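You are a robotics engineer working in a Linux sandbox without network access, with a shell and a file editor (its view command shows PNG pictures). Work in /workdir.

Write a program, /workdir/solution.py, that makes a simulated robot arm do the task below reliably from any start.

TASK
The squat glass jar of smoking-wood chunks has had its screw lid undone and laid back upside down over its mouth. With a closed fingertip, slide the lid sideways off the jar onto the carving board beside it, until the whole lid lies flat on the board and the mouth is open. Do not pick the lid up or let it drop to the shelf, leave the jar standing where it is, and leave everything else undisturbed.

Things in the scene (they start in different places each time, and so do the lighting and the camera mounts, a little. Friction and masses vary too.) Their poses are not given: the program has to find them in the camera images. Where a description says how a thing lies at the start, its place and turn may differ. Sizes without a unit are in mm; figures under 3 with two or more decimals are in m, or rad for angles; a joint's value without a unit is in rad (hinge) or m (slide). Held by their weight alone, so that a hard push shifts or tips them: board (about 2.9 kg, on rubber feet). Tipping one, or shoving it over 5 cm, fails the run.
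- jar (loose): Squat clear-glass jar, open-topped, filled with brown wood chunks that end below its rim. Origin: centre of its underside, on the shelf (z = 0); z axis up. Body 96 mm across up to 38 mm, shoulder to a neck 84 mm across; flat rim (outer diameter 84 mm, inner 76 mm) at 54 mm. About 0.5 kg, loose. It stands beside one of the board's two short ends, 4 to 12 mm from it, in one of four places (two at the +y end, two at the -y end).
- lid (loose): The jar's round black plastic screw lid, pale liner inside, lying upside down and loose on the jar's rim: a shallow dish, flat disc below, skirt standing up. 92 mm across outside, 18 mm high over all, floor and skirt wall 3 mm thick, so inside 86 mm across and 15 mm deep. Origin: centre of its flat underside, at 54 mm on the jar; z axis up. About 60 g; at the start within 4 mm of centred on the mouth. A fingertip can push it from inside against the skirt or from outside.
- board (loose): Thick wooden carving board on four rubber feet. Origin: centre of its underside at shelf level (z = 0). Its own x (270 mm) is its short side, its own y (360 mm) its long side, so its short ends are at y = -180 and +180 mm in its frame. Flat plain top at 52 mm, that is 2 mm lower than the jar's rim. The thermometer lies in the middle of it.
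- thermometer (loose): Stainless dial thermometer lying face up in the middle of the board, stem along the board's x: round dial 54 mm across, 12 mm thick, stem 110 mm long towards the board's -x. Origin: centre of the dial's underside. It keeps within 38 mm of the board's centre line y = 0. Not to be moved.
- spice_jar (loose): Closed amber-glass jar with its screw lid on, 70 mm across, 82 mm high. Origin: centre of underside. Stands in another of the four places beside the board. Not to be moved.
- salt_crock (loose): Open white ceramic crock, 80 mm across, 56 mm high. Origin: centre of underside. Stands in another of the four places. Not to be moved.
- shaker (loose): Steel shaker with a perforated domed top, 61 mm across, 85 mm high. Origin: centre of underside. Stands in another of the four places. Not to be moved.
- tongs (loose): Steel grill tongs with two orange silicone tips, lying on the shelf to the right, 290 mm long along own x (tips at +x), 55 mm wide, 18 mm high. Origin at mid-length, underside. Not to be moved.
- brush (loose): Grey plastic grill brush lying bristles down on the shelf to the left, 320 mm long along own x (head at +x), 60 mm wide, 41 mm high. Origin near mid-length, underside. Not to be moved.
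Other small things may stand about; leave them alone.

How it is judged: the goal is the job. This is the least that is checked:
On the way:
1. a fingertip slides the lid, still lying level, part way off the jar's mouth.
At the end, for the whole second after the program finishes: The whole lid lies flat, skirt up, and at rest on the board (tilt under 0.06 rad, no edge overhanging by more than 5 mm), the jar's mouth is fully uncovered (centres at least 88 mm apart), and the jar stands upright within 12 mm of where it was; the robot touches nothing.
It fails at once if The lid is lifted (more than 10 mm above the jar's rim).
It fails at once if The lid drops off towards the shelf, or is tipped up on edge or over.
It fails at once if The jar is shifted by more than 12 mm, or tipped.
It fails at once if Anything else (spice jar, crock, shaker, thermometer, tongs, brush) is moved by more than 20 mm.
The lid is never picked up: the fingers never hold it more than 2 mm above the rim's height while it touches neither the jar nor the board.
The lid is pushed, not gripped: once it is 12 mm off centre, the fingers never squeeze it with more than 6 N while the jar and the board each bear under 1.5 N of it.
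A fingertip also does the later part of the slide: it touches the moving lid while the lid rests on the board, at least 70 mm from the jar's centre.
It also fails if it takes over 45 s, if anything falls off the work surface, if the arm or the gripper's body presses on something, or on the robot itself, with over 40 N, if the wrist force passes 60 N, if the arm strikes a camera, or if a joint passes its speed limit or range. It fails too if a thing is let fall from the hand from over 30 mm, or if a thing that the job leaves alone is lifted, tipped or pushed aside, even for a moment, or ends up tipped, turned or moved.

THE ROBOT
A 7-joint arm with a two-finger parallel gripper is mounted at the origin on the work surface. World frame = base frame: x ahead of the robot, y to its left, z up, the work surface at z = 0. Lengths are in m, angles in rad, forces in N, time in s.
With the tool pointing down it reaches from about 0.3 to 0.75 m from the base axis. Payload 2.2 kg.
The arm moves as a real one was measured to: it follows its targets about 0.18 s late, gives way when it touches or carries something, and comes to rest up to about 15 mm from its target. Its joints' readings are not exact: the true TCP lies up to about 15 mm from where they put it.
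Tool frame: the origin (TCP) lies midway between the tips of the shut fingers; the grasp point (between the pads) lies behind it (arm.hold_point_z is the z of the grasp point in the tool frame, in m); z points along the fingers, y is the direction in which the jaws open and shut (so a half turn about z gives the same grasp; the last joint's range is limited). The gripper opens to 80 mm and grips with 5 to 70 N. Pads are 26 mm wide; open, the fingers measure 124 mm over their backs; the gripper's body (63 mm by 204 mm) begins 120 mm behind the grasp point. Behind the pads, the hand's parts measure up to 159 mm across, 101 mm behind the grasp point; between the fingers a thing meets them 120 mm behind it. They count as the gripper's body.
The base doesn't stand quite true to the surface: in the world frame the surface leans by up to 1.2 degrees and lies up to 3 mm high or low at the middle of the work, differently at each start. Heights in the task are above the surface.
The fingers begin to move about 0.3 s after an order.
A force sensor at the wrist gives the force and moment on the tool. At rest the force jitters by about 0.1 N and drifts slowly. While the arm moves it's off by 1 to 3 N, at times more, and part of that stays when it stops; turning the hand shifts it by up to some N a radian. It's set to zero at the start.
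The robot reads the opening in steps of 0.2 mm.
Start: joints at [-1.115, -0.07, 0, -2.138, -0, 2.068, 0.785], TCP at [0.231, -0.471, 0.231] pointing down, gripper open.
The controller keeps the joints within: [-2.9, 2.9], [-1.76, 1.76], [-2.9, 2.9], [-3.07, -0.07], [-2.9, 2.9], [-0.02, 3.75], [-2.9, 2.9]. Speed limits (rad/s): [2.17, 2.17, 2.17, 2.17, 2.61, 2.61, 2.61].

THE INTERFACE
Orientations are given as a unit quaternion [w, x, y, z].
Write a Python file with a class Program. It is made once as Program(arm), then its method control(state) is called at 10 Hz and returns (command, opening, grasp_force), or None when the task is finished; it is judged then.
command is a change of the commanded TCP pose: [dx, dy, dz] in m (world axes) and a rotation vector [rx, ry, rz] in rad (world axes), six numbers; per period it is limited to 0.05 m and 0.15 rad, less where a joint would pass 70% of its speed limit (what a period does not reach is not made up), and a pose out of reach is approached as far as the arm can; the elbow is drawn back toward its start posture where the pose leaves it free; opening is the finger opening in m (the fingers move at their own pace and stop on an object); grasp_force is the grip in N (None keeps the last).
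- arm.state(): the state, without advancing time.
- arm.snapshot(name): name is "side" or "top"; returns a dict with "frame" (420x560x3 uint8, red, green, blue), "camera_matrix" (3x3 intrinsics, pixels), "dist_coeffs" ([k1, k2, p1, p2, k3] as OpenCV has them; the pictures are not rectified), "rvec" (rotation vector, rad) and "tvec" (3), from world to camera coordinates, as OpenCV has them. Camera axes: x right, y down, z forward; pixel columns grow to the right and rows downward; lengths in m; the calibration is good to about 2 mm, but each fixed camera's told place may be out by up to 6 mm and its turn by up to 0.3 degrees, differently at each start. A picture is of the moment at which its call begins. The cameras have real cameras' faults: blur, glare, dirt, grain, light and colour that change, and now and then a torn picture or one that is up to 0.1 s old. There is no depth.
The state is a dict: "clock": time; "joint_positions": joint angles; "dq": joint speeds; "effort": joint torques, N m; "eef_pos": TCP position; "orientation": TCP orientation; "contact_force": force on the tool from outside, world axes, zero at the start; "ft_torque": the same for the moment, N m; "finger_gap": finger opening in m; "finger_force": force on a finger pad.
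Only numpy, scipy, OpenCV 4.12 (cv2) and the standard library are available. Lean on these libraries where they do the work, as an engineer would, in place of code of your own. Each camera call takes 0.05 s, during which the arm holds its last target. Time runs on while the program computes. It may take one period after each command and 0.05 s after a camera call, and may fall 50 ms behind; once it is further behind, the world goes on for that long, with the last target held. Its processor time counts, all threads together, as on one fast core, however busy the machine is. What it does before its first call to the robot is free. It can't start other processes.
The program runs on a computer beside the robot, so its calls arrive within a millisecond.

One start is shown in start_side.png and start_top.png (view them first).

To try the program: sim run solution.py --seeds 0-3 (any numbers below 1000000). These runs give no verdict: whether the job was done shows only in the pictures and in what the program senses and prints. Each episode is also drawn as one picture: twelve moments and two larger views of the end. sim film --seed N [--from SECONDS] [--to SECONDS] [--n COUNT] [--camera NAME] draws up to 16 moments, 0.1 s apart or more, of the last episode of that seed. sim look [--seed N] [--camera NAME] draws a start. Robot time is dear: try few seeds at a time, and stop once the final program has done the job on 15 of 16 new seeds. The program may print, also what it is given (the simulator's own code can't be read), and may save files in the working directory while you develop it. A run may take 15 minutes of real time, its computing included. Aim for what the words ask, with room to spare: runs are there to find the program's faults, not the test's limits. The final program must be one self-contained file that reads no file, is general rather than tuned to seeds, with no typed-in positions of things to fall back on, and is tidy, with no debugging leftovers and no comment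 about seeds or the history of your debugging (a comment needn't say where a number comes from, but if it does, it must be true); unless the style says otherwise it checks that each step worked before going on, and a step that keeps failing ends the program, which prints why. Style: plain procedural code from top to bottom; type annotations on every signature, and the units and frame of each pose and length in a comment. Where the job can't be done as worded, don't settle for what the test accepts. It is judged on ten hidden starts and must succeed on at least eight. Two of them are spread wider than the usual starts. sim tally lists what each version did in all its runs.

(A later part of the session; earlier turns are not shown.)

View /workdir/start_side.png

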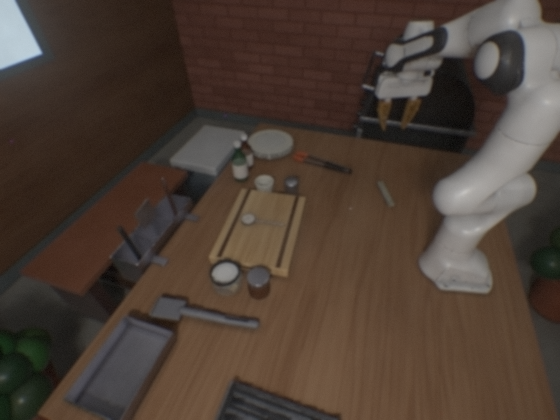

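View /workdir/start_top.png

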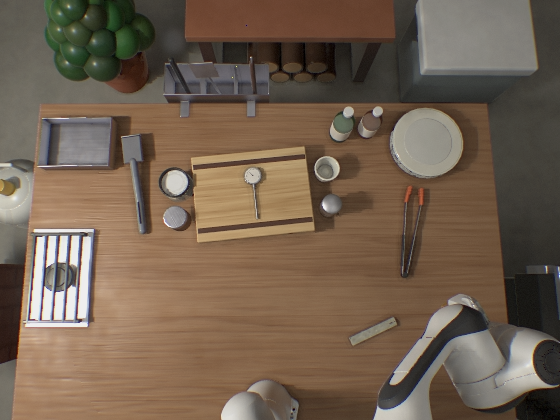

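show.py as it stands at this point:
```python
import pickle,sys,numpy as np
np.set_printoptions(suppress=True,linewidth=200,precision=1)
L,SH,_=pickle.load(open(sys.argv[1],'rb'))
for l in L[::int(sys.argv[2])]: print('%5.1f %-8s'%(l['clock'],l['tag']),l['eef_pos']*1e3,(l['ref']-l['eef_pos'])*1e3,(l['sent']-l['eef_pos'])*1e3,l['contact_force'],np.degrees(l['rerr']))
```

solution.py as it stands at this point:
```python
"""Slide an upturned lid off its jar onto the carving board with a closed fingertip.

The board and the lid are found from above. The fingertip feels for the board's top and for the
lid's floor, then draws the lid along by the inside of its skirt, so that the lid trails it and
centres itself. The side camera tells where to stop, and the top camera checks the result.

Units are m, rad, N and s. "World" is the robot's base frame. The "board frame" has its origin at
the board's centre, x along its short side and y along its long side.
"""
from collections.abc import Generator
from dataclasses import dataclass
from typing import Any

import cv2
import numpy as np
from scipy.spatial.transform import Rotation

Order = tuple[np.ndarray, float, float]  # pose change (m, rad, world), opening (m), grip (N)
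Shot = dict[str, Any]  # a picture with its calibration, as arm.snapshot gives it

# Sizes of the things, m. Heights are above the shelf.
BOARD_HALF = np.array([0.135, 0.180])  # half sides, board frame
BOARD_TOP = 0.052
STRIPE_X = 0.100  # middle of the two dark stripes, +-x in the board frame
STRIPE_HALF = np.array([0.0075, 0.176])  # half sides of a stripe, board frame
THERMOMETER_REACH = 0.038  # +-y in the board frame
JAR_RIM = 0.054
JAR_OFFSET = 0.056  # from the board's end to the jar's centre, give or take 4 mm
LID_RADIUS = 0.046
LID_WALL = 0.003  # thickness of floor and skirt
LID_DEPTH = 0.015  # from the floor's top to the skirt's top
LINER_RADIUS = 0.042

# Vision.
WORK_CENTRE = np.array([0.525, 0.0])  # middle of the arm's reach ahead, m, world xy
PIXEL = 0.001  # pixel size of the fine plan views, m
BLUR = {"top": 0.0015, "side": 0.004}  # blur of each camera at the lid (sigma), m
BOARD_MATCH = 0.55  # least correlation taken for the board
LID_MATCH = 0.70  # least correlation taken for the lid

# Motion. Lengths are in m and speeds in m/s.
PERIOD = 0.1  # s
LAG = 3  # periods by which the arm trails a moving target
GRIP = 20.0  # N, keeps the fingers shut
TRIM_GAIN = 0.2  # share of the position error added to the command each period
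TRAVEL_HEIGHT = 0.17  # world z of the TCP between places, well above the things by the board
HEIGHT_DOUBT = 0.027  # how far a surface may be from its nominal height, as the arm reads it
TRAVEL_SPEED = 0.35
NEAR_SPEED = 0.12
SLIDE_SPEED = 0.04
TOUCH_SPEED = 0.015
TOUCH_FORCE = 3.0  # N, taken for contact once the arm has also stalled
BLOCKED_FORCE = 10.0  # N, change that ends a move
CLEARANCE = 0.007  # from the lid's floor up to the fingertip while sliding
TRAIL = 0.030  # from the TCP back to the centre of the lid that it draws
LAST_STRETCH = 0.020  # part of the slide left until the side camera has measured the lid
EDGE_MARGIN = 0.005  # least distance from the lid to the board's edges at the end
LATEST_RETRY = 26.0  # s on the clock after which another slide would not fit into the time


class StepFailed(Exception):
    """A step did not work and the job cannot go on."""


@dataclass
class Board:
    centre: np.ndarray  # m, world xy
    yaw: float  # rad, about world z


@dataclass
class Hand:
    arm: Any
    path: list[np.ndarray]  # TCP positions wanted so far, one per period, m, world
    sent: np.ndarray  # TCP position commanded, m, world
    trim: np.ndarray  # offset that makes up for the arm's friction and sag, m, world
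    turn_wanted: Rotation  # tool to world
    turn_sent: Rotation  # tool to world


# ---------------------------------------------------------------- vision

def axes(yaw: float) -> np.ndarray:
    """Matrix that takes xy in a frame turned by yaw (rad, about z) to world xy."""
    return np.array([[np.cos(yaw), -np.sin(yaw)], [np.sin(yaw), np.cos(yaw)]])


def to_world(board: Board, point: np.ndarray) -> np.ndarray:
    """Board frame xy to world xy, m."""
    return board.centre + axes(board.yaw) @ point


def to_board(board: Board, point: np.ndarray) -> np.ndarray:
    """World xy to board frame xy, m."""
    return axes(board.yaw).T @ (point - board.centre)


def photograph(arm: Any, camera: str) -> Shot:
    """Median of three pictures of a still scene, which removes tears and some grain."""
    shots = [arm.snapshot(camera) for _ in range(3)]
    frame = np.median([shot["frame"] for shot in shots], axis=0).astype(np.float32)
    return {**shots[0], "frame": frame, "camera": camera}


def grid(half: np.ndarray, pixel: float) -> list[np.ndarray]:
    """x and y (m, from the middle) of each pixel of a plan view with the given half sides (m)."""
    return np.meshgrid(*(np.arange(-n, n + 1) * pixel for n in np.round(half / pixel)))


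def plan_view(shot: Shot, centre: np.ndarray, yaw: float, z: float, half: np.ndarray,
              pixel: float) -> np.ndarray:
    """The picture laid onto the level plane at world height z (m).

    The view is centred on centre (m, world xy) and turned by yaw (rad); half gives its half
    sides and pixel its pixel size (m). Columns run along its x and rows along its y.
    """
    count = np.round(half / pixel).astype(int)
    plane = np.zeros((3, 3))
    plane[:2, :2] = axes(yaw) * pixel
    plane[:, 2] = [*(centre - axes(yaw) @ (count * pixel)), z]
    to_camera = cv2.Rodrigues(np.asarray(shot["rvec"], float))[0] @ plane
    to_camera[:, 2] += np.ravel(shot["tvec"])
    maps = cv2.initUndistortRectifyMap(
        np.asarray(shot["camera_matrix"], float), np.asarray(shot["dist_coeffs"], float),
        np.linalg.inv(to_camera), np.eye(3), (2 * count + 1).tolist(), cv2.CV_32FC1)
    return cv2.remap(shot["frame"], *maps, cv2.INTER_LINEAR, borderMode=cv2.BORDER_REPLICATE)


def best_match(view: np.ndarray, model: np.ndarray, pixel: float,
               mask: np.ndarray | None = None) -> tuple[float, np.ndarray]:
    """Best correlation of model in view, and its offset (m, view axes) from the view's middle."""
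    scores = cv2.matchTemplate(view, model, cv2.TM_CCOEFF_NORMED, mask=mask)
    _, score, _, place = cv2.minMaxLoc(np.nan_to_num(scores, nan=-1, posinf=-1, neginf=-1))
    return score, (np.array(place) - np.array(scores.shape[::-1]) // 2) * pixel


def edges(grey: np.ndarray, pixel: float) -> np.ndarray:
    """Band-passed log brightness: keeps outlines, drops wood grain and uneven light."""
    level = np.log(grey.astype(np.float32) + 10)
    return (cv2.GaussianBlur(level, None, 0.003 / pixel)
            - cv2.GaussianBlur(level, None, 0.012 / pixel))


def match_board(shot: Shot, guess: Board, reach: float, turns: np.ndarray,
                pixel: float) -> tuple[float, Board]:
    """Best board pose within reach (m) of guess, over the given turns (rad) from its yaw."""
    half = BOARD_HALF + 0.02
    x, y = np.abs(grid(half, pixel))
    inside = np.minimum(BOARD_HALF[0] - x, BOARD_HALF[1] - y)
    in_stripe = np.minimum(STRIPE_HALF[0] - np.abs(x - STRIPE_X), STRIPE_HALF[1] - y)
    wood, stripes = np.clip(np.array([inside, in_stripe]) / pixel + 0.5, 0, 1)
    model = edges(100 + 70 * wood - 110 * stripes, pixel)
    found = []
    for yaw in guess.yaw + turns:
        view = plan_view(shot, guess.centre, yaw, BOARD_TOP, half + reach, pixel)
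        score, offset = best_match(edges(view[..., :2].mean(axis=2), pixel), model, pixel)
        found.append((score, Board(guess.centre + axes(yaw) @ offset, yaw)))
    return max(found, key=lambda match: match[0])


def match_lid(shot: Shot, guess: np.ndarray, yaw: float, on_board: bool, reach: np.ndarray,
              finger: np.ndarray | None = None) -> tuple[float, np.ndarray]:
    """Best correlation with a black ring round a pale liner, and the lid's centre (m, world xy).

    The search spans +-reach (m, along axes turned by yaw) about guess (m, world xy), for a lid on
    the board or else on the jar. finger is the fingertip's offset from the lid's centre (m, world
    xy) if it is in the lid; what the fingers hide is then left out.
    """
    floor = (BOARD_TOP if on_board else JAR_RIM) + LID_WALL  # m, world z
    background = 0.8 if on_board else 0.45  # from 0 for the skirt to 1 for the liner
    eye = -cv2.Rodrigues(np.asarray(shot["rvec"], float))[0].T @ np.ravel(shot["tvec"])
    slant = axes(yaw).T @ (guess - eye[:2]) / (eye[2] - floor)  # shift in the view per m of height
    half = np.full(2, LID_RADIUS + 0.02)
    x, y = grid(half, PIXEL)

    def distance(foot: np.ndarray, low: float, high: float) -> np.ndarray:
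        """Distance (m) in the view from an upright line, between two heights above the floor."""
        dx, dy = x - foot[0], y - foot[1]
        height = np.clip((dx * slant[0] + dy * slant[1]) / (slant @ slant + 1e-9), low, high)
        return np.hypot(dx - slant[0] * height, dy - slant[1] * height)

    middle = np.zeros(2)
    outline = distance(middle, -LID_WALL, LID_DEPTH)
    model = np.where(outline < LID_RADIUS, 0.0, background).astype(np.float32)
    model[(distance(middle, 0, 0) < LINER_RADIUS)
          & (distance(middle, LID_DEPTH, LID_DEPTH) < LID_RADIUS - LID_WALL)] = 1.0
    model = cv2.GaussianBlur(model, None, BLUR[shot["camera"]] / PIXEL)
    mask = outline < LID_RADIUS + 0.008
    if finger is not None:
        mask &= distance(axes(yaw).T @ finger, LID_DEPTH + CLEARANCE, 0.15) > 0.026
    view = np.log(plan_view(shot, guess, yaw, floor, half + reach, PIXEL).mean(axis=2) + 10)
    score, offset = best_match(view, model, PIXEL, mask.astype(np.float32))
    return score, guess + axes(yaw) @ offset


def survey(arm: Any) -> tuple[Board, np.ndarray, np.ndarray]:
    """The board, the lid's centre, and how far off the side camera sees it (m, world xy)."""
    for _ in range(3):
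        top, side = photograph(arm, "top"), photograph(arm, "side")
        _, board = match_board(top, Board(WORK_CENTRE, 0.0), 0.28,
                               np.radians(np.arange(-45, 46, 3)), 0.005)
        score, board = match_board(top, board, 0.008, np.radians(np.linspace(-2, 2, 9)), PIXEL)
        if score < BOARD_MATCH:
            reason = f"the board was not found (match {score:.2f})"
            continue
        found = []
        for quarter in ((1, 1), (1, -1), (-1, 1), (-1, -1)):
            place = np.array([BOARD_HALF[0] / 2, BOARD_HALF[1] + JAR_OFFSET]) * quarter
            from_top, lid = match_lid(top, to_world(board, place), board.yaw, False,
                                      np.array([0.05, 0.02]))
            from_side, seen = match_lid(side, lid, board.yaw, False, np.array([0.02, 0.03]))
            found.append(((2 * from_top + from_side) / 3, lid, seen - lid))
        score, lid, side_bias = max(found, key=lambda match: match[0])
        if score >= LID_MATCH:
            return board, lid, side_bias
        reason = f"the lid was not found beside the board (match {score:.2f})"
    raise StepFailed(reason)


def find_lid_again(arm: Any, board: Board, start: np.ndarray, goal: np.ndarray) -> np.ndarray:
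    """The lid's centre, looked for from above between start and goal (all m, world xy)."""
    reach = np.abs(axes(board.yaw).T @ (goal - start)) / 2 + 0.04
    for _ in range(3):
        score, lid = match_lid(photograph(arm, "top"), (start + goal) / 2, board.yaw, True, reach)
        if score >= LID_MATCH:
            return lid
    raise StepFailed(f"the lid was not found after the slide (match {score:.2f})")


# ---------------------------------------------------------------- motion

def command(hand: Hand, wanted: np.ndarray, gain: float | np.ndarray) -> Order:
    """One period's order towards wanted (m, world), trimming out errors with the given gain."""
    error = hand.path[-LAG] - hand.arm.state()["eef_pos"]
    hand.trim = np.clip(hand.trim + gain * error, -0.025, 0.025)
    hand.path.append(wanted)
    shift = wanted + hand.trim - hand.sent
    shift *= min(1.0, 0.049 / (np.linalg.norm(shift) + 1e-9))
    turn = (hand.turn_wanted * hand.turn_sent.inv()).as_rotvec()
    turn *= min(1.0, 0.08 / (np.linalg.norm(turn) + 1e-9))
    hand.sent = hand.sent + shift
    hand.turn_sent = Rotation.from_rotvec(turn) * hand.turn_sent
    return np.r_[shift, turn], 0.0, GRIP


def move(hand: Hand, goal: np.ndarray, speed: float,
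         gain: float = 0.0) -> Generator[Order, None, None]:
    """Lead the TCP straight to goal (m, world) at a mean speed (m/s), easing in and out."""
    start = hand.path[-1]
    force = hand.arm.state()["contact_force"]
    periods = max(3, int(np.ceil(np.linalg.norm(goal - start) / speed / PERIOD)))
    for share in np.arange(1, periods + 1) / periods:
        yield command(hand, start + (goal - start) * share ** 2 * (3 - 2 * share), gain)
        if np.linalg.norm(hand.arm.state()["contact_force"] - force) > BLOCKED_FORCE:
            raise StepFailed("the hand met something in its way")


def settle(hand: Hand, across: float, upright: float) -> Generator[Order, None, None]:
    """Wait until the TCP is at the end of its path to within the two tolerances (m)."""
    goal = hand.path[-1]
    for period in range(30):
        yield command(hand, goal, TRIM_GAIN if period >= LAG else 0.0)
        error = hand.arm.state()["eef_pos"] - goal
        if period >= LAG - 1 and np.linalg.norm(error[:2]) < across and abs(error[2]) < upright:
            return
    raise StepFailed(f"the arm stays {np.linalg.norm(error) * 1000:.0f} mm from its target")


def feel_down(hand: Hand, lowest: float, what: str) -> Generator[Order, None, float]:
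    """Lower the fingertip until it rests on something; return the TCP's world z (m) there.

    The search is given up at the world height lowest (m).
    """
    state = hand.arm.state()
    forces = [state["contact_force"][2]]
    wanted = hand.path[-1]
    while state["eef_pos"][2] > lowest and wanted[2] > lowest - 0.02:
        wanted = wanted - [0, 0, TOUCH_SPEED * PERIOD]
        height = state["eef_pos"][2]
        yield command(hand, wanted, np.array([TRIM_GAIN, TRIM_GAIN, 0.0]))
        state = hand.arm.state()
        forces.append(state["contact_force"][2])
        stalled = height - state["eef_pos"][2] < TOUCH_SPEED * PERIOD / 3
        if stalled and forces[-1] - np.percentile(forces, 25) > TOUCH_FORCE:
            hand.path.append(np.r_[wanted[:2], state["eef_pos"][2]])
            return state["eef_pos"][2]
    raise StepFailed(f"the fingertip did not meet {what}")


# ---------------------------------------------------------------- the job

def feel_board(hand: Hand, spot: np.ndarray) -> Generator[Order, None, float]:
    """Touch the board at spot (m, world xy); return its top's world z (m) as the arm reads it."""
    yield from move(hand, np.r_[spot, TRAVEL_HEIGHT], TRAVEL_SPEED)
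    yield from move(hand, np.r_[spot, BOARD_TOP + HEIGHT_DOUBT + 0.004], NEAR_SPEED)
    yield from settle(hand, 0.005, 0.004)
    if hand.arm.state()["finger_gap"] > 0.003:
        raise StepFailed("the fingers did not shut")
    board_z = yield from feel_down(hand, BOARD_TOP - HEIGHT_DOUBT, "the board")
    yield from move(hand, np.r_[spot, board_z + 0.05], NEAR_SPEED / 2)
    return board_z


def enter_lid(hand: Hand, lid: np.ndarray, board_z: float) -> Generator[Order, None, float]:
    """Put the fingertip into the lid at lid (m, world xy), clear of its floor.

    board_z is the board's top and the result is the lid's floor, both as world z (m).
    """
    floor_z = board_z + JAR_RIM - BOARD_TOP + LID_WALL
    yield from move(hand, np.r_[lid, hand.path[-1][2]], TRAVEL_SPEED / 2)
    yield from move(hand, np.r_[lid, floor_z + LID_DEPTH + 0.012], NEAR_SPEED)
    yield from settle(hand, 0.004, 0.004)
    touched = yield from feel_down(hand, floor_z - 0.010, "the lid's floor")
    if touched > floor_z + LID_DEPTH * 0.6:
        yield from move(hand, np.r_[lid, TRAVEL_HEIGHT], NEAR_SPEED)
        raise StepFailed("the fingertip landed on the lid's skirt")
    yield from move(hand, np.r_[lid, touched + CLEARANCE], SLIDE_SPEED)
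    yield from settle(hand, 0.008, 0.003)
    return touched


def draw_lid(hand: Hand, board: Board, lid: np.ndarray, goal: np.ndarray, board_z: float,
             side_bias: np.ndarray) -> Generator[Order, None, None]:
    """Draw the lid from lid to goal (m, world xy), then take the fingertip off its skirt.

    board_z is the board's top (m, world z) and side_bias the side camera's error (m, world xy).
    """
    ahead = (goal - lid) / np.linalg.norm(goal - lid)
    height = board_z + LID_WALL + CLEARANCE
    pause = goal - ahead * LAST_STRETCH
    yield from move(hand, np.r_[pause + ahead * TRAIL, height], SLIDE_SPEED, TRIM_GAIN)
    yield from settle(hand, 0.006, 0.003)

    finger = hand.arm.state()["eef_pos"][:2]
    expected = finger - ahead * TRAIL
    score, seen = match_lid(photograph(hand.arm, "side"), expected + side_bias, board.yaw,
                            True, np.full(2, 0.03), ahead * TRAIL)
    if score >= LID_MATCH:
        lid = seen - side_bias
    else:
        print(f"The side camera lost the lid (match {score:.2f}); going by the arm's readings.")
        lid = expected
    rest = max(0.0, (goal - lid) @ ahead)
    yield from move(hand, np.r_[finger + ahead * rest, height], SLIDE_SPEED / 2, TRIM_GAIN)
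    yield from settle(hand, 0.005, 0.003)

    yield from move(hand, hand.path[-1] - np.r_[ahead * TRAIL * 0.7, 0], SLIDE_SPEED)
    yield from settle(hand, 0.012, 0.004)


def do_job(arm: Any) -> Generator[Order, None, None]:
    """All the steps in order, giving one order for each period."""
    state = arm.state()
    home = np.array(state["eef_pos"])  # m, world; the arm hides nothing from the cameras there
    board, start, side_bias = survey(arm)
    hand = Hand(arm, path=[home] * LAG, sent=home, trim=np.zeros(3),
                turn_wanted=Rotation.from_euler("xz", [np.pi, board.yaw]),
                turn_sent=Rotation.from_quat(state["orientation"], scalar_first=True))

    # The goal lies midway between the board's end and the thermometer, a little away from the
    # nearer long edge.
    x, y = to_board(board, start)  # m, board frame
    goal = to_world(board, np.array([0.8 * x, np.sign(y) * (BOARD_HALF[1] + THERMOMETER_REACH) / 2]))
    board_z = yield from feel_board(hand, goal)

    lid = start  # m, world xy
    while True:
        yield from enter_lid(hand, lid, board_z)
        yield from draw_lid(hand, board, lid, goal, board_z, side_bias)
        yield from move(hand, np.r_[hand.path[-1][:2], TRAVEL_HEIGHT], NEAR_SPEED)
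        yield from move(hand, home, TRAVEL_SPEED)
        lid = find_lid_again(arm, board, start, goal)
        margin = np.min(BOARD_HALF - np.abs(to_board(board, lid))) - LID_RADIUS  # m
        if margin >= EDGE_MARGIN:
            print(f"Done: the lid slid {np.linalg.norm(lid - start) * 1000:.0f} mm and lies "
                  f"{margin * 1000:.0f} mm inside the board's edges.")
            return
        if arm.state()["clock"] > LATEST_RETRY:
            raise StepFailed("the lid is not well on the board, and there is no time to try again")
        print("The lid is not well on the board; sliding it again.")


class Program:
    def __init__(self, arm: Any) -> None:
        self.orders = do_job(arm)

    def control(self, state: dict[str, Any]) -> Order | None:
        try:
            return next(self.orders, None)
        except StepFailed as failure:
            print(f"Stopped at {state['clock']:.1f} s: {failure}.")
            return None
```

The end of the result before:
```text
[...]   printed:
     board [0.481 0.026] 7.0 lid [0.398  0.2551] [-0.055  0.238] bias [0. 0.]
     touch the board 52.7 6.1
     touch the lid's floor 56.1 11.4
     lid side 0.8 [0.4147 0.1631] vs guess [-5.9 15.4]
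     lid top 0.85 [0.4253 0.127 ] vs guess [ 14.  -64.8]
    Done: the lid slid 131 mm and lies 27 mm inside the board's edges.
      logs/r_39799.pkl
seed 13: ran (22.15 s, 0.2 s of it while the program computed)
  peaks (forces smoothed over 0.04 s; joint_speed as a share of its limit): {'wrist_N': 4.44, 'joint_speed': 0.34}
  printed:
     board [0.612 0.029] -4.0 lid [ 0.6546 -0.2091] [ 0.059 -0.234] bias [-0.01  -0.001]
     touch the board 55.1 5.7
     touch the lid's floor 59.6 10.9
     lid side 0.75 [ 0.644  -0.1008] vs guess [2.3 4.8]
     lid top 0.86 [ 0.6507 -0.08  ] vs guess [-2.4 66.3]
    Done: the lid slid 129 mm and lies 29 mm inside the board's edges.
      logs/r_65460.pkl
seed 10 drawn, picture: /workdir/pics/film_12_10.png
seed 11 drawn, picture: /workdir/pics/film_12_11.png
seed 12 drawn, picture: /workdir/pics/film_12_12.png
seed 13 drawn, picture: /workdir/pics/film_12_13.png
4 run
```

```bash
cd /workdir; cat > ba.py <<'E'
from solution import *
import pickle,sys
rows=[]
for f in sys.argv[1:]:
    L,S,M=pickle.load(open(f,'rb')); c,yaw,lid,_=M[0]
    b=Board(c,yaw); l=to_board(b,lid); m=to_world(b,np.array([0,np.sign(l[1])*.15]))
    tops=[s for _,s in S if s['camera']=='top']
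    v=[plan_view(s,m,yaw,.054,np.array([.15,.16]),.001) for s in (tops[0],tops[-1])]
    g=[np.log(a.astype(np.float32).mean(2)+10) for a in v]; d=g[1]-g[0]; d=np.clip(128+250*(d-np.median(d)),0,255).astype(np.uint8)
    p=(axes(yaw).T@(lid-m)*1e3+[150,160])
    v[1]=v[1].copy()
    for a in np.arange(0,6.28,.4): cv2.circle(v[1],tuple((p+42*np.array([np.cos(a),np.sin(a)])).round().astype(int)),1,(255,0,0),-1)
    rows.append(cv2.vconcat([v[0],v[1],np.dstack([d]*3)]))
    sl=[x for x in L if x['tag'] in('move','settle')]
    t=[x['clock'] for x in L if x['tag']=='feel_down'][-1]
    w=[x for x in L if x['clock']>t+.8 and x['ref'][2]<L[[y['clock'] for y in L].index(t)]['eef_pos'][2]+.013]
    F=np.array([x['contact_force'] for x in w]); z=np.array([x['eef_pos'][2]-x['ref'][2] for x in w])*1e3
    print(f,'slide z err',z.min().round(1),z.max().round(1),'force range',np.ptp(F,axis=0).round(1))
cv2.imwrite('z.png',cv2.hconcat(rows)[...,::-1])
E
python3 ba.py logs/r_*.pkl
```

View /workdir/z.png

```bash
cd /workdir; sim film --seed 11 --from 10.5 --to 20 --n 12 --camera side; sim tally
```

```text
logs/r_39799.pkl slide z err -6.1 1.2 force range [1.5 1.2 1.2]
logs/r_45256.pkl slide z err -6.2 1.3 force range [1.2 1.5 1.2]
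logs/r_47931.pkl slide z err -6.2 1.5 force range [1.2 1.7 1.3]
logs/r_65460.pkl slide z err -3.7 0.9 force range [1.5 1.2 1.2]
```

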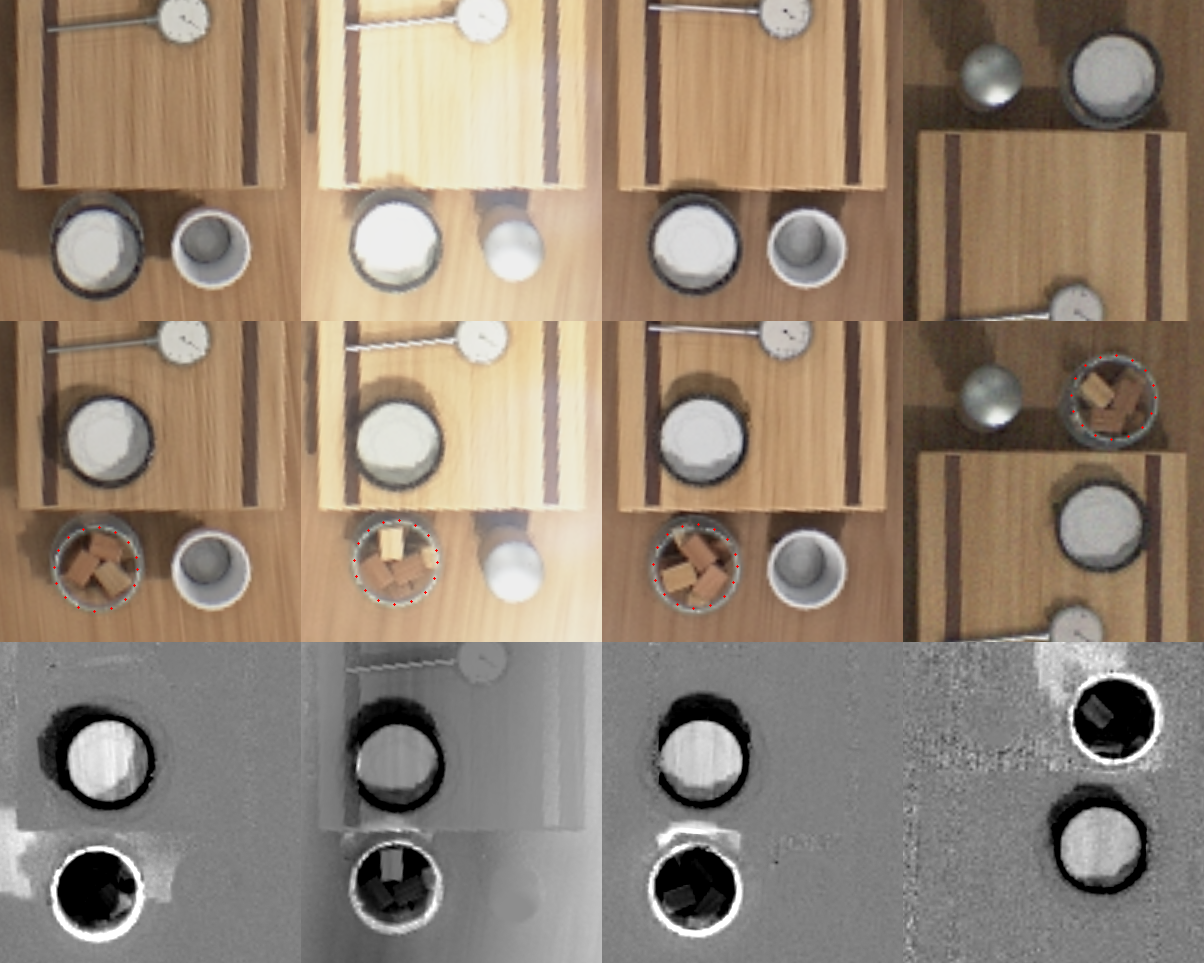

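```text
picture: /workdir/pics/part_0_11.png
version 1, grab.py: 6 runs, on seeds 0-5; peak wrist force 0 N, highest fall 0 mm, largest shift of a thing to be left alone 0 mm
version 2, exp1.py: 2 runs, on seeds 2-3; peak wrist force 8 N, highest fall 0 mm, largest shift of a thing to be left alone 0 mm
version 3, dev.py: 4 runs, on seeds 10-13; peak wrist force 5 N, highest fall 0 mm, largest shift of a thing to be left alone 0 mm
The program as it stands hasn't run.
```

View /workdir/pics/part_0_11.png

```bash
cd /workdir; python3 show.py logs/r_45256.pkl 2 | cut -c1-125| sed -n 12,105p
```

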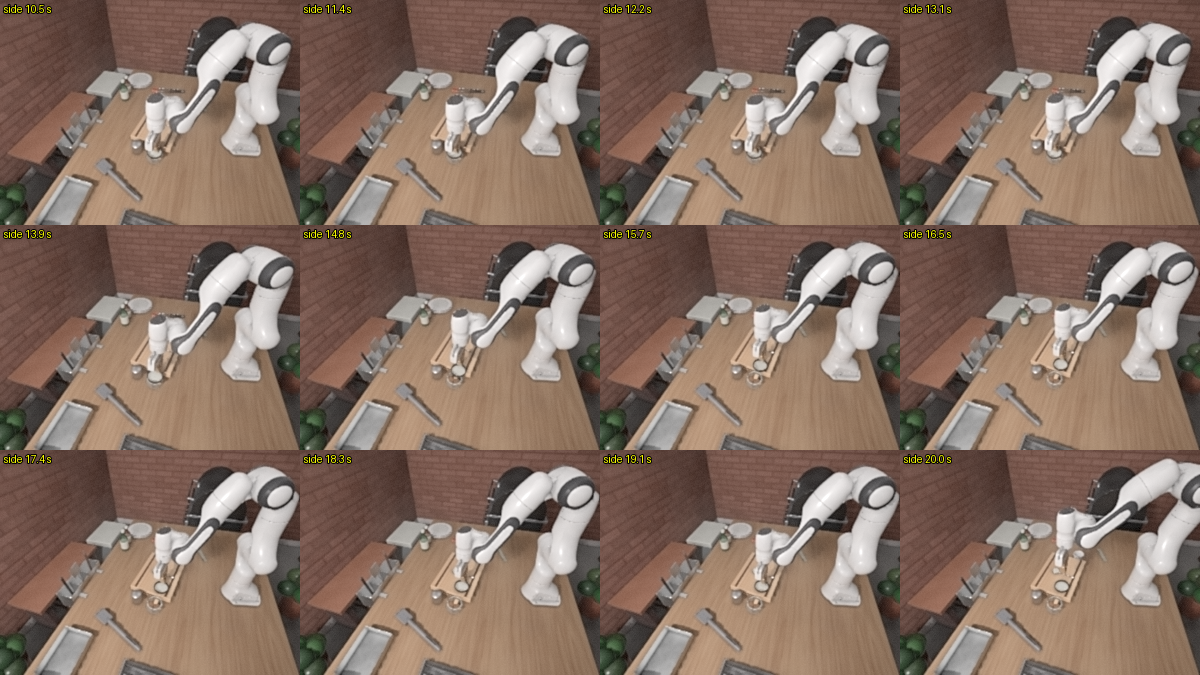

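```text
  2.7 move     [443.  106.5 157.4] [  3.6   1.3 -46.9] [  3.6   1.3 -46.9] [ 0.2 -0.3  0.7] [0. 0. 0.]
  2.9 move     [446.6 106.5 130.7] [ -0.    1.3 -44. ] [ -0.    1.3 -44. ] [ 0.2 -0.   0.5] [0. 0. 0.]
  3.1 settle   [446.1 106.9  99.9] [  0.5   0.9 -16.9] [  0.5   0.9 -16.9] [ 0.4 -0.2 -0.2] [0. 0. 0.]
  3.3 settle   [445.7 108.1  85.1] [ 0.9 -0.3 -2.1] [ 0.9 -0.3 -2.1] [ 0.5  0.  -0.8] [0. 0. 0.]
  3.5 feel_down [446.  108.8  84.3] [ 0.6 -1.1 -4.3] [ 0.8 -1.4 -4.3] [ 0.2 -0.   0. ] [0. 0. 0.]
  3.7 feel_down [446.6 108.8  84.6] [-0.  -1.1 -7.6] [ 0.3 -1.9 -7.6] [0.1 0.1 0.2] [0. 0. 0.]
  3.9 feel_down [447.2 108.2  83.3] [-0.6 -0.5 -9.3] [-0.5 -1.5 -9.3] [ 0.4  0.2 -0. ] [0. 0. 0.]
  4.1 feel_down [447.1 107.8  80. ] [-0.5 -0.1 -9. ] [-0.6 -1.2 -9. ] [ 0.2 -0.3  0.3] [0. 0. 0.]
  4.3 feel_down [446.9 107.8  76.6] [-0.3 -0.  -8.6] [-0.6 -1.2 -8.6] [ 0.3 -0.2 -0.1] [0. 0. 0.]
  4.5 feel_down [446.7 107.9  73.6] [-0.2 -0.1 -8.6] [-0.5 -1.3 -8.6] [0.2 0.2 0.3] [0. 0. 0.]
  4.7 feel_down [446.6 107.9  70.6] [-0.1 -0.1 -8.6] [-0.4 -1.3 -8.6] [ 0.4 -0.1  0.1] [0. 0. 0.]
  4.9 feel_down [446.6 107.8  67.6] [-0.  -0.1 -8.6] [-0.4 -1.3 -8.6] [0.2 0.2 0. ] [0. 0. 0.]
  5.1 feel_down [446.6 107.8  64.5] [-0.  -0.1 -8.5] [-0.4 -1.4 -8.5] [-0.1 -0.1  0.4] [0. 0. 0.]
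  5.3 feel_down [446.6 107.8  61.5] [-0.1 -0.1 -8.5] [-0.5 -1.4 -8.5] [ 0.1 -0.1  0.2] [0. 0. 0.]
  5.5 feel_down [446.6 107.8  58.5] [-0.1 -0.1 -8.5] [-0.5 -1.4 -8.5] [0.2 0.1 0.1] [0. 0. 0.]
  5.7 feel_down [446.6 107.8  55.4] [-0.1 -0.1 -8.4] [-0.5 -1.4 -8.4] [ 0.3 -0.4 -0.1] [0. 0. 0.]
  5.9 feel_down [446.6 107.8  52.4] [-0.1 -0.1 -8.4] [-0.6 -1.5 -8.4] [0.7 0.1 0.2] [0. 0. 0.]
  6.1 feel_down [446.8 107.9  50.3] [-0.2 -0.1 -9.3] [-0.8 -1.5 -9.3] [-1.2 -0.2  4.9] [0. 0. 0.]
  6.3 move     [446.8 107.9  50.3] [-0.2 -0.1  6.3] [-0.8 -1.5  6.3] [-1.7 -0.4  5.3] [0. 0. 0.]
  6.5 move     [447.4 108.   51.3] [-0.8 -0.2 19.9] [-1.4 -1.6 19.9] [ 0.   0.3 -0.3] [0. 0. 0.]
  6.7 move     [448.6 107.5  57.6] [-2.   0.2 29.8] [-2.6 -1.2 29.8] [ 1.   0.  -1.4] [0. 0. 0.]
  6.9 move     [448.  106.2  72.9] [-1.4  1.6 25.7] [-2.   0.1 25.7] [ 1.  -0.5  0.5] [0. 0. 0.]
  7.1 move     [447.9 105.3  88.6] [-1.1  7.7 11.8] [-1.6  6.2 11.8] [-0.2 -0.1  0.5] [0. 0. 0.]
  7.3 move     [447.5 106.8  95.2] [ 0.9 39.7  5.1] [ 0.4 38.2  5.1] [ 0.1 -0.9  0.3] [0. 0. 0.]
  7.5 move     [446.7 125.5  98.5] [ 4.  65.9  1.8] [ 3.5 64.5  1.8] [-0.3 -0.7 -0.2] [0. 0. 0.]
  7.7 move     [445.9 168.  103. ] [ 6.4 56.9 -2.7] [ 5.9 55.5 -2.7] [0.  0.1 0.4] [0. 0. 0.]
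  7.9 move     [445.4 210.4 103.4] [ 7.2 19.8 -7.8] [ 6.6 18.3 -7.8] [-0.3  0.2 -0. ] [0. 0. 0.]
  8.1 move     [446.  227.9  99.9] [  6.5   2.2 -17.6] [  6.    0.8 -17.6] [0.7 0.6 0.6] [0. 0. 0.]
  8.3 settle   [444.2 226.6  89.3] [ 8.4  3.5 -6.9] [ 7.9  2.  -6.9] [ 0.8 -0.1 -0.3] [0. 0. 0.]
  8.5 settle   [444.2 225.6  82.8] [ 8.4  4.5 -0.5] [ 9.5  4.  -0.6] [ 0.5 -0.  -0.6] [0. 0. 0.]
  8.7 settle   [445.3 226.4  83.4] [ 7.2  3.7 -1.1] [11.4  4.8 -1.5] [-0.2 -0.1 -0.1] [0. 0. 0.]
  8.9 settle   [448.2 228.2  84.5] [ 4.3  2.  -2.2] [10.6  4.  -3.4] [ 0.2 -0.3  0.1] [0. 0. 0.]
  9.1 feel_down [450.7 229.4  83.8] [ 1.9  0.7 -4.4] [ 9.1  3.1 -5.7] [ 0.1 -0.4  0.1] [0. 0. 0.]
  9.3 feel_down [451.6 229.8  81.5] [ 1.   0.4 -5.2] [ 8.6  3.  -6.4] [0.3 0.2 0.4] [0. 0. 0.]
  9.5 feel_down [452.  229.9  78.5] [ 0.5  0.2 -5.2] [ 8.4  2.9 -6.4] [ 0.3 -0.  -0.1] [0. 0. 0.]
  9.7 feel_down [452.4 230.   75.4] [ 0.2  0.1 -5.1] [ 8.2  2.8 -6.3] [0.2 0.2 0.2] [0. 0. 0.]
  9.9 feel_down [452.7 230.2  72.5] [-0.1 -0.1 -5.2] [ 7.9  2.7 -6.4] [-0.2 -0.1  0.4] [0. 0. 0.]
 10.1 feel_down [453.  230.3  69.6] [-0.4 -0.2 -5.3] [ 7.4  2.5 -6.5] [0.5 0.3 0.3] [0. 0. 0.]
 10.3 feel_down [453.2 230.4  66.8] [-0.7 -0.3 -5.4] [ 6.9  2.3 -6.7] [ 0.6 -0.1  0.3] [0. 0. 0.]
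 10.5 feel_down [453.5 230.5  63.9] [-0.9 -0.4 -5.6] [ 6.4  2.1 -6.8] [0.7 0.3 0.1] [0. 0. 0.]
 10.7 feel_down [453.7 230.5  61. ] [-1.1 -0.4 -5.7] [ 5.7  1.8 -6.9] [ 0.4 -0.1 -0. ] [0. 0. 0.]
 10.9 feel_down [453.9 230.6  58.2] [-1.3 -0.5 -5.8] [ 5.   1.6 -7. ] [ 0.3 -0.  -0.1] [0. 0. 0.]
 11.1 feel_down [454.  230.7  55.3] [-1.5 -0.6 -6. ] [ 4.3  1.3 -7.2] [ 0.1 -0.  -0.1] [0. 0. 0.]
 11.3 feel_down [454.5 230.9  54.7] [-2.  -0.8 -8.4] [ 3.1  0.7 -9.6] [-0.3 -0.5  2.9] [0. 0. 0.]
 11.5 move     [454.9 231.1  54.6] [-2.3 -1.   5.3] [2.7 0.6 4.1] [-0.2 -0.6  4. ] [0. 0. 0.]
 11.7 settle   [455.1 231.2  55. ] [-2.6 -1.1  6.6] [2.5 0.4 5.4] [ 0.3 -0.2  1. ] [0. 0. 0.]
 11.9 settle   [455.2 231.2  55.2] [-2.7 -1.1  6.4] [2.4 0.4 5.2] [ 0.2 -0.2  0.3] [0. 0. 0.]
 12.1 settle   [455.2 231.2  55.2] [-2.7 -1.1  6.4] [1.3 0.  7.8] [ 0.4 -0.1  0.5] [0. 0. 0.]
 12.3 settle   [455.8 231.3  56.1] [-3.2 -1.2  5.5] [-0.5 -0.5  9.2] [ 0.5 -0.4 -0. ] [0. 0. 0.]
 12.5 settle   [456.9 231.8  58.5] [-4.4 -1.6  3.1] [-3.3 -1.6  8.3] [-0.  -0.1 -0.1] [0. 0. 0.]
 12.7 move     [457.1 231.9  60.8] [-4.6 -3.2  0.9] [-5.3 -3.8  6.7] [ 0.4 -0.1 -0.4] [0. 0. 0.]
 12.9 move     [457.1 231.4  62.2] [-4.8 -6.4 -0.6] [-7.3 -7.8  5.1] [-0.1  0.3  0. ] [0. 0. 0.]
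 13.1 move     [457.7 229.2  62.8] [ -5.7 -10.   -1.3] [-10.2 -12.2   3.9] [0.3 0.3 0.5] [0. 0. 0.]
 13.3 move     [456.2 224.2  62.3] [ -4.6 -12.6  -0.9] [-10.9 -15.5   4. ] [0.7 0.2 0.2] [0. 0. 0.]
 13.5 move     [452.9 216.9  61.8] [ -1.7 -14.4  -0.5] [ -8.8 -17.8   4.3] [-0.1 -0.3  0.4] [0. 0. 0.]
 13.7 move     [450.  208.5  61.9] [  0.8 -16.2  -0.6] [ -6.  -20.2   3.9] [ 0.1 -0.1 -0.1] [0. 0. 0.]
 13.9 move     [448.5 198.5  62.1] [  1.7 -17.3  -0.9] [ -4.1 -21.7   3.3] [1.  0.2 0. ] [0. 0. 0.]
 14.1 move     [448.4 186.6  62.1] [  1.2 -16.8  -1. ] [ -3.7 -21.3   2.9] [0.  0.5 0.2] [0. 0. 0.]
 14.3 move     [449.  174.6  61.8] [  0.1 -16.5  -0.9] [ -4.3 -20.6   2.8] [ 0.4  0.4 -0.1] [0. 0. 0.]
 14.5 move     [449.  163.1  61.3] [ -0.5 -16.5  -0.4] [ -4.8 -20.2   3. ] [ 0.5 -0.3  0.2] [0. 0. 0.]
 14.7 move     [448.7 151.7  60.7] [ -0.7 -16.1   0. ] [ -4.9 -19.6   3.5] [0.1 0.7 0.4] [0. 0. 0.]
 14.9 move     [448.4 140.8  60.6] [ -0.9 -15.4  -0. ] [ -5.1 -18.8   3.6] [ 0.2  0.6 -0. ] [0. 0. 0.]
 15.1 move     [447.8 130.4  60.7] [ -0.9 -14.1  -0.2] [ -5.1 -17.5   3.4] [ 0.5 -0.   0.3] [0. 0. 0.]
 15.3 move     [447.3 121.   60.7] [ -0.7 -12.3  -0.2] [ -5.  -15.8   3.3] [0.4 0.2 0.3] [0. 0. 0.]
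 15.5 move     [446.8 112.8  60.7] [ -0.5 -10.   -0.3] [ -4.8 -13.7   3.2] [-0. -0.  0.] [0. 0. 0.]
 15.7 move     [446.4 106.3  60.6] [-0.2 -7.2 -0.3] [ -4.5 -11.1   3.1] [0.3 0.  0.6] [0. 0. 0.]
 15.9 move     [446.1 101.6  60.5] [ 0.  -3.8 -0.2] [-4.2 -8.1  3.1] [0.1 0.  0.3] [0. 0. 0.]
 16.1 settle   [446.   98.8  60.5] [ 0.1 -1.1 -0.2] [-4.1 -5.4  3.1] [0.4 0.3 0.2] [0. 0. 0.]
 16.5 move     [446.   97.6  60.5] [ 0.  -0.3 -0.2] [-4.2 -4.6  3.1] [0.3 0.2 0.2] [0. 0. 0.]
 16.7 move     [446.1  97.3  60.5] [-0.2 -2.9 -0.2] [-4.4 -7.1  3. ] [0.3 0.3 0.3] [0. 0. 0.]
 16.9 move     [446.1  95.4  60.4] [-0.4 -5.9 -0.1] [-4.7 -9.7  3.1] [0.3 0.6 0.6] [0. 0. 0.]
 17.1 move     [446.   91.4  60.2] [-0.6 -7.5  0.1] [ -5.  -11.    3.3] [ 0.2 -0.3  0.2] [0. 0. 0.]
 17.3 move     [445.7  86.4  60.2] [-0.7 -7.9  0.1] [ -5.1 -11.2   3.3] [-0.2  0.1  0. ] [0. 0. 0.]
 17.5 move     [445.3  81.2  60.3] [-0.5 -6.8  0. ] [ -5.  -10.1   3.3] [ 0.3 -0.  -0.1] [0. 0. 0.]
 17.7 move     [445.   76.7  60.3] [-0.2 -3.9  0. ] [-4.7 -7.4  3.3] [ 0.5 -0.1 -0. ] [0. 0. 0.]
 17.9 settle   [444.7  73.8  60.3] [ 0.1 -1.  -0. ] [-4.4 -4.5  3.2] [ 0.2 -0.1  0.4] [0. 0. 0.]
 18.1 move     [444.7  72.9  60.4] [ 0.2  1.5 -0. ] [-4.3 -2.   3.2] [0.3 0.  0. ] [0. 0. 0.]
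 18.3 move     [444.6  73.1  60.4] [ 0.7 10.2 -0. ] [-3.8  6.7  3.2] [ 0.6 -0.3 -0.2] [0. 0. 0.]
 18.5 move     [443.9  77.7  60.4] [ 1.8 14.5 -0.1] [-2.7 11.   3.2] [-0.1 -0.3 -0.6] [0. 0. 0.]
 18.7 settle   [442.9  85.1  60.5] [ 2.9  8.7 -0.1] [-1.6  5.2  3.1] [ 0.3  0.3 -0.1] [0. 0. 0.]
 18.9 settle   [442.4  88.7  60.5] [ 3.4  5.1 -0.2] [-1.1  1.6  3.1] [0.2 0.4 0.4] [0. 0. 0.]
 19.1 move     [442.4  88.8  60.5] [ 3.4  5.  11.2] [-1.1  1.5 14.5] [0.2 0.  0.2] [0. 0. 0.]
 19.3 move     [443.9  89.2  63.4] [ 1.9  4.6 35.5] [-2.6  1.1 38.7] [ 0.2 -0.1 -0.4] [0. 0. 0.]
 19.5 move     [444.1  89.8  80.9] [ 1.7  4.  50.5] [-2.8  0.5 53.8] [-0.5  0.3 -0.7] [0. 0. 0.]
 19.7 move     [444.4  90.5 113.6] [ 1.4  3.2 45. ] [-3.2 -0.3 48.2] [ 0.5 -0.3  0.2] [0. 0. 0.]
 19.9 move     [444.3  91.1 146.4] [ 1.5  2.7 23.6] [-3.  -0.8 26.8] [-0.1 -0.1 -0.2] [0. 0. 0.]
 20.1 move     [443.4  91.2 166. ] [ -4.9 -16.8   6.1] [ -9.4 -20.3   9.3] [ 0.4 -0.3  0.8] [0. 0. 0.]
 20.3 move     [441.3  85.  170.4] [-22.5 -62.5   7.4] [-27.  -66.1  10.7] [0.3 1.7 0.9] [0. 0. 0.]
 20.5 move     [434.2  46.5 174.5] [-44.1 -99.3  11.6] [ -48.6 -102.8   14.8] [ 1.1  1.9 -0.3] [0. 0. 0.]
 20.7 move     [412.8 -28.5 183.2] [ -56.5 -113.5   12.6] [ -60.9 -116.8   15.9] [ 1.1  0.5 -0.1] [0. 0. 0.]
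 20.9 move     [ 378.8 -119.1  195.2] [ -58.1 -116.8   11. ] [ -61.5 -117.4   13.9] [ 0.5 -0.7 -0.3] [0. 0. 0.]
 21.1 move     [ 338.  -207.5  203.3] [ -51.1 -117.6   12.6] [ -55.2 -120.1   15.8] [ 0.1 -0.6 -0.2] [0. 0. 0.]
 21.3 move     [ 299.  -288.8  213.8] [ -40.6 -111.6   10.5] [ -45.1 -115.1   13.7] [1.6 0.3 0.5] [0. 0. 0.]
 21.5 move     [ 262.  -369.4  226.4] [-23.3 -82.9   3.5] [-27.8 -86.5   6.7] [ 0.1 -1.4  0.5] [0. 0. 0.]
```

```bash
cd /workdir; python3 - <<'E'
s=open('solution.py').read()
def rep(a,b):
    global s
    assert s.count(a)==1,a
    s=s.replace(a,b)
rep("TRAIL = 0.030","TRAIL = 0.033")
rep("BLOCKED_FORCE = 10.0  # N, change that ends a move","BLOCKED_FORCE = 15.0  # N on the tool that ends a move")
rep('''    force = hand.arm.state()["contact_force"]\n''','')
rep('''["contact_force"] - force)''','''["contact_force"])''')
rep('''LID_MATCH = 0.70  # least correlation taken for the lid
''','''LID_MATCH = 0.70  # least correlation taken for the lid on the jar
MOVED_LID_MATCH = 0.62  # the same on the board, where stripes and fingers spoil the match
''')
rep('''    if score >= LID_MATCH:
        lid = seen''','''    if score >= MOVED_LID_MATCH:
        lid = seen''')
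rep('''        if score >= LID_MATCH:
            return lid
''','''        if score >= MOVED_LID_MATCH:
            return lid
''')
rep('''board_z: float) -> Generator[Order, None, float]:
    """Put the fingertip into the lid at lid (m, world xy), clear of its floor.

    board_z is the board's top and the result is the lid's floor, both as world z (m).
    """
    floor_z = board_z + JAR_RIM - BOARD_TOP + LID_WALL
    yield from move(hand, np.r_[lid, hand.path[-1][2]], TRAVEL_SPEED / 2)''','''board_z: float) -> Generator[Order, None, None]:
    """Put the fingertip into the lid at lid (m, world xy), clear of its floor.

    board_z is the board's top (m, world z) as the arm reads it.
    """
    floor_z = board_z + JAR_RIM - BOARD_TOP + LID_WALL  # m, world z''')
rep('''    yield from settle(hand, 0.008, 0.003)
    return touched
''','''    yield from settle(hand, 0.008, 0.003)
''')
rep('''    yield from move(hand, np.r_[lid, floor_z + LID_DEPTH + 0.012], NEAR_SPEED)''','''    yield from move(hand, np.r_[lid, floor_z + LID_DEPTH + 0.012], NEAR_SPEED)''')
rep('''    board_z = yield from feel_board(hand, goal)

    lid = start  # m, world xy
''','''    board_z = yield from feel_board(hand, goal)  # m, world z

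    lid = start  # m, world xy
    yield from move(hand, np.r_[lid, hand.path[-1][2]], NEAR_SPEED)
''')
rep('''sliding it again.")
''','''sliding it again.")
        yield from move(hand, np.r_[lid, TRAVEL_HEIGHT], TRAVEL_SPEED)
''')
rep('''floor_z = board_z + JAR_RIM - BOARD_TOP + LID_WALL  # m, world z''','''floor_z = board_z + JAR_RIM - BOARD_TOP + LID_WALL  # m, world z''')
rep('''    """Put the fingertip into the lid at lid (m, world xy), clear of its floor.''','''    """Lower the fingertip into the lid below it, at lid (m, world xy), clear of its floor.''')
rep('''    goal = to_world(board, np.array([0.8 * x, np.sign(y) * (BOARD_HALF[1] + THERMOMETER_REACH) / 2]))
''','''    midway = (BOARD_HALF[1] + THERMOMETER_REACH) / 2  # m, +-y in the board frame
    goal = to_world(board, np.array([0.8 * x, np.sign(y) * midway]))  # m, world xy
''')
rep("board, start, side_bias = survey(arm)\n","board, start, side_bias = survey(arm)  # start and side_bias: m, world xy\n")
rep('''np.linalg.norm(goal - lid)
    height = board_z + LID_WALL + CLEARANCE
    pause = goal - ahead * LAST_STRETCH
''','''np.linalg.norm(goal - lid)  # unit vector, world xy
    height = board_z + LID_WALL + CLEARANCE  # of the TCP, m, world z
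    pause = goal - ahead * LAST_STRETCH  # of the lid, m, world xy
''')
rep('''    finger = hand.arm.state()["eef_pos"][:2]
    expected = finger - ahead * TRAIL
''','''    finger = hand.arm.state()["eef_pos"][:2]  # m, world xy
    expected = finger - ahead * TRAIL  # the lid by the arm's readings, m, world xy
''')
rep("rest = max(0.0, (goal - lid) @ ahead)","rest = max(0.0, (goal - lid) @ ahead)  # m still to go")
rep("* quarter\n","* quarter  # m, board\n")
rep('''(eye[2] - floor)  # shift in the view per m of height''','''(eye[2] - floor)  # view shift per m of height''')
rep('''np.ravel(shot["tvec"])
    slant''','''np.ravel(shot["tvec"])  # m, world
    slant''')
rep("    half = BOARD_HALF + 0.02\n","    half = BOARD_HALF + 0.02  # half sides of the model, m, board frame\n")
rep("    half = np.full(2, LID_RADIUS + 0.02)\n","    half = np.full(2, LID_RADIUS + 0.02)  # half sides of the model, m\n")
rep("/ 2 + 0.04\n","/ 2 + 0.04  # m, board frame\n")
rep("    start = hand.path[-1]\n","    start = hand.path[-1]  # m, world\n")
rep("    goal = hand.path[-1]\n","    goal = hand.path[-1]  # m, world\n")
rep("    wanted = hand.path[-1]\n","    wanted = hand.path[-1]  # m, world\n")
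rep('''    error = hand.path[-LAG] - hand.arm.state()["eef_pos"]\n''','''    error = hand.path[-LAG] - hand.arm.state()["eef_pos"]  # m, world\n''')
rep("hand.trim - hand.sent\n","hand.trim - hand.sent  # m, world\n")
rep(".inv()).as_rotvec()\n",".inv()).as_rotvec()  # rad, world\n")
open('solution.py','w').write(s)
E
awk 'length>100' solution.py
cat solution.py tail.py > dev.py; cat >> dev.py <<'E'
_dl=draw_lid;_n=[0]
def draw_lid(hand,board,lid,goal,bz,sb):
    _n[0]+=1
    if _n[0]==1: goal=goal+(lid-goal)*.35
    yield from _dl(hand,board,lid,goal,bz,sb)
E
rm logs/r_*; sim run dev.py --seeds 103; python3 ba.py logs/r_*
```

View /workdir/z.png

```text
seed 103: ran (35.16 s, 0.21 s of it while the program computed)
  peaks (forces smoothed over 0.04 s; joint_speed as a share of its limit): {'wrist_N': 4.47, 'joint_speed': 0.35}
  printed:
     board [0.614 0.003] 7.5 lid [ 0.5907 -0.2358] [-0.055 -0.234] bias [-0.006 -0.002]
     touch the board 53.5 5.6
     touch the lid's floor 58.6 11.1
     lid side 0.62 [ 0.5849 -0.1625] vs guess [ 3.1 14.5]
    The side camera lost the lid (match 0.62); going by the arm's readings.
     lid top 0.8 [ 0.5896 -0.1396] vs guess [ 1.6 33.5]
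    The lid is not well on the board; sliding it again.
     touch the lid's floor 56.8 26.1
     lid side 0.59 [ 0.5812 -0.1189] vs guess [ 1.1 14.3]
    The side camera lost the lid (match 0.59); going by the arm's readings.
     lid top 0.82 [ 0.5821 -0.0982] vs guess [-5.8 74.9]
    Done: the lid slid 138 mm and lies 37 mm inside the board's edges.
      logs/r_59067.pkl
seed 103 drawn, picture: /workdir/pics/film_13_103.png
1 run
logs/r_59067.pkl slide z err -6.2 1.3 force range [0.9 1.1 1.2]
```

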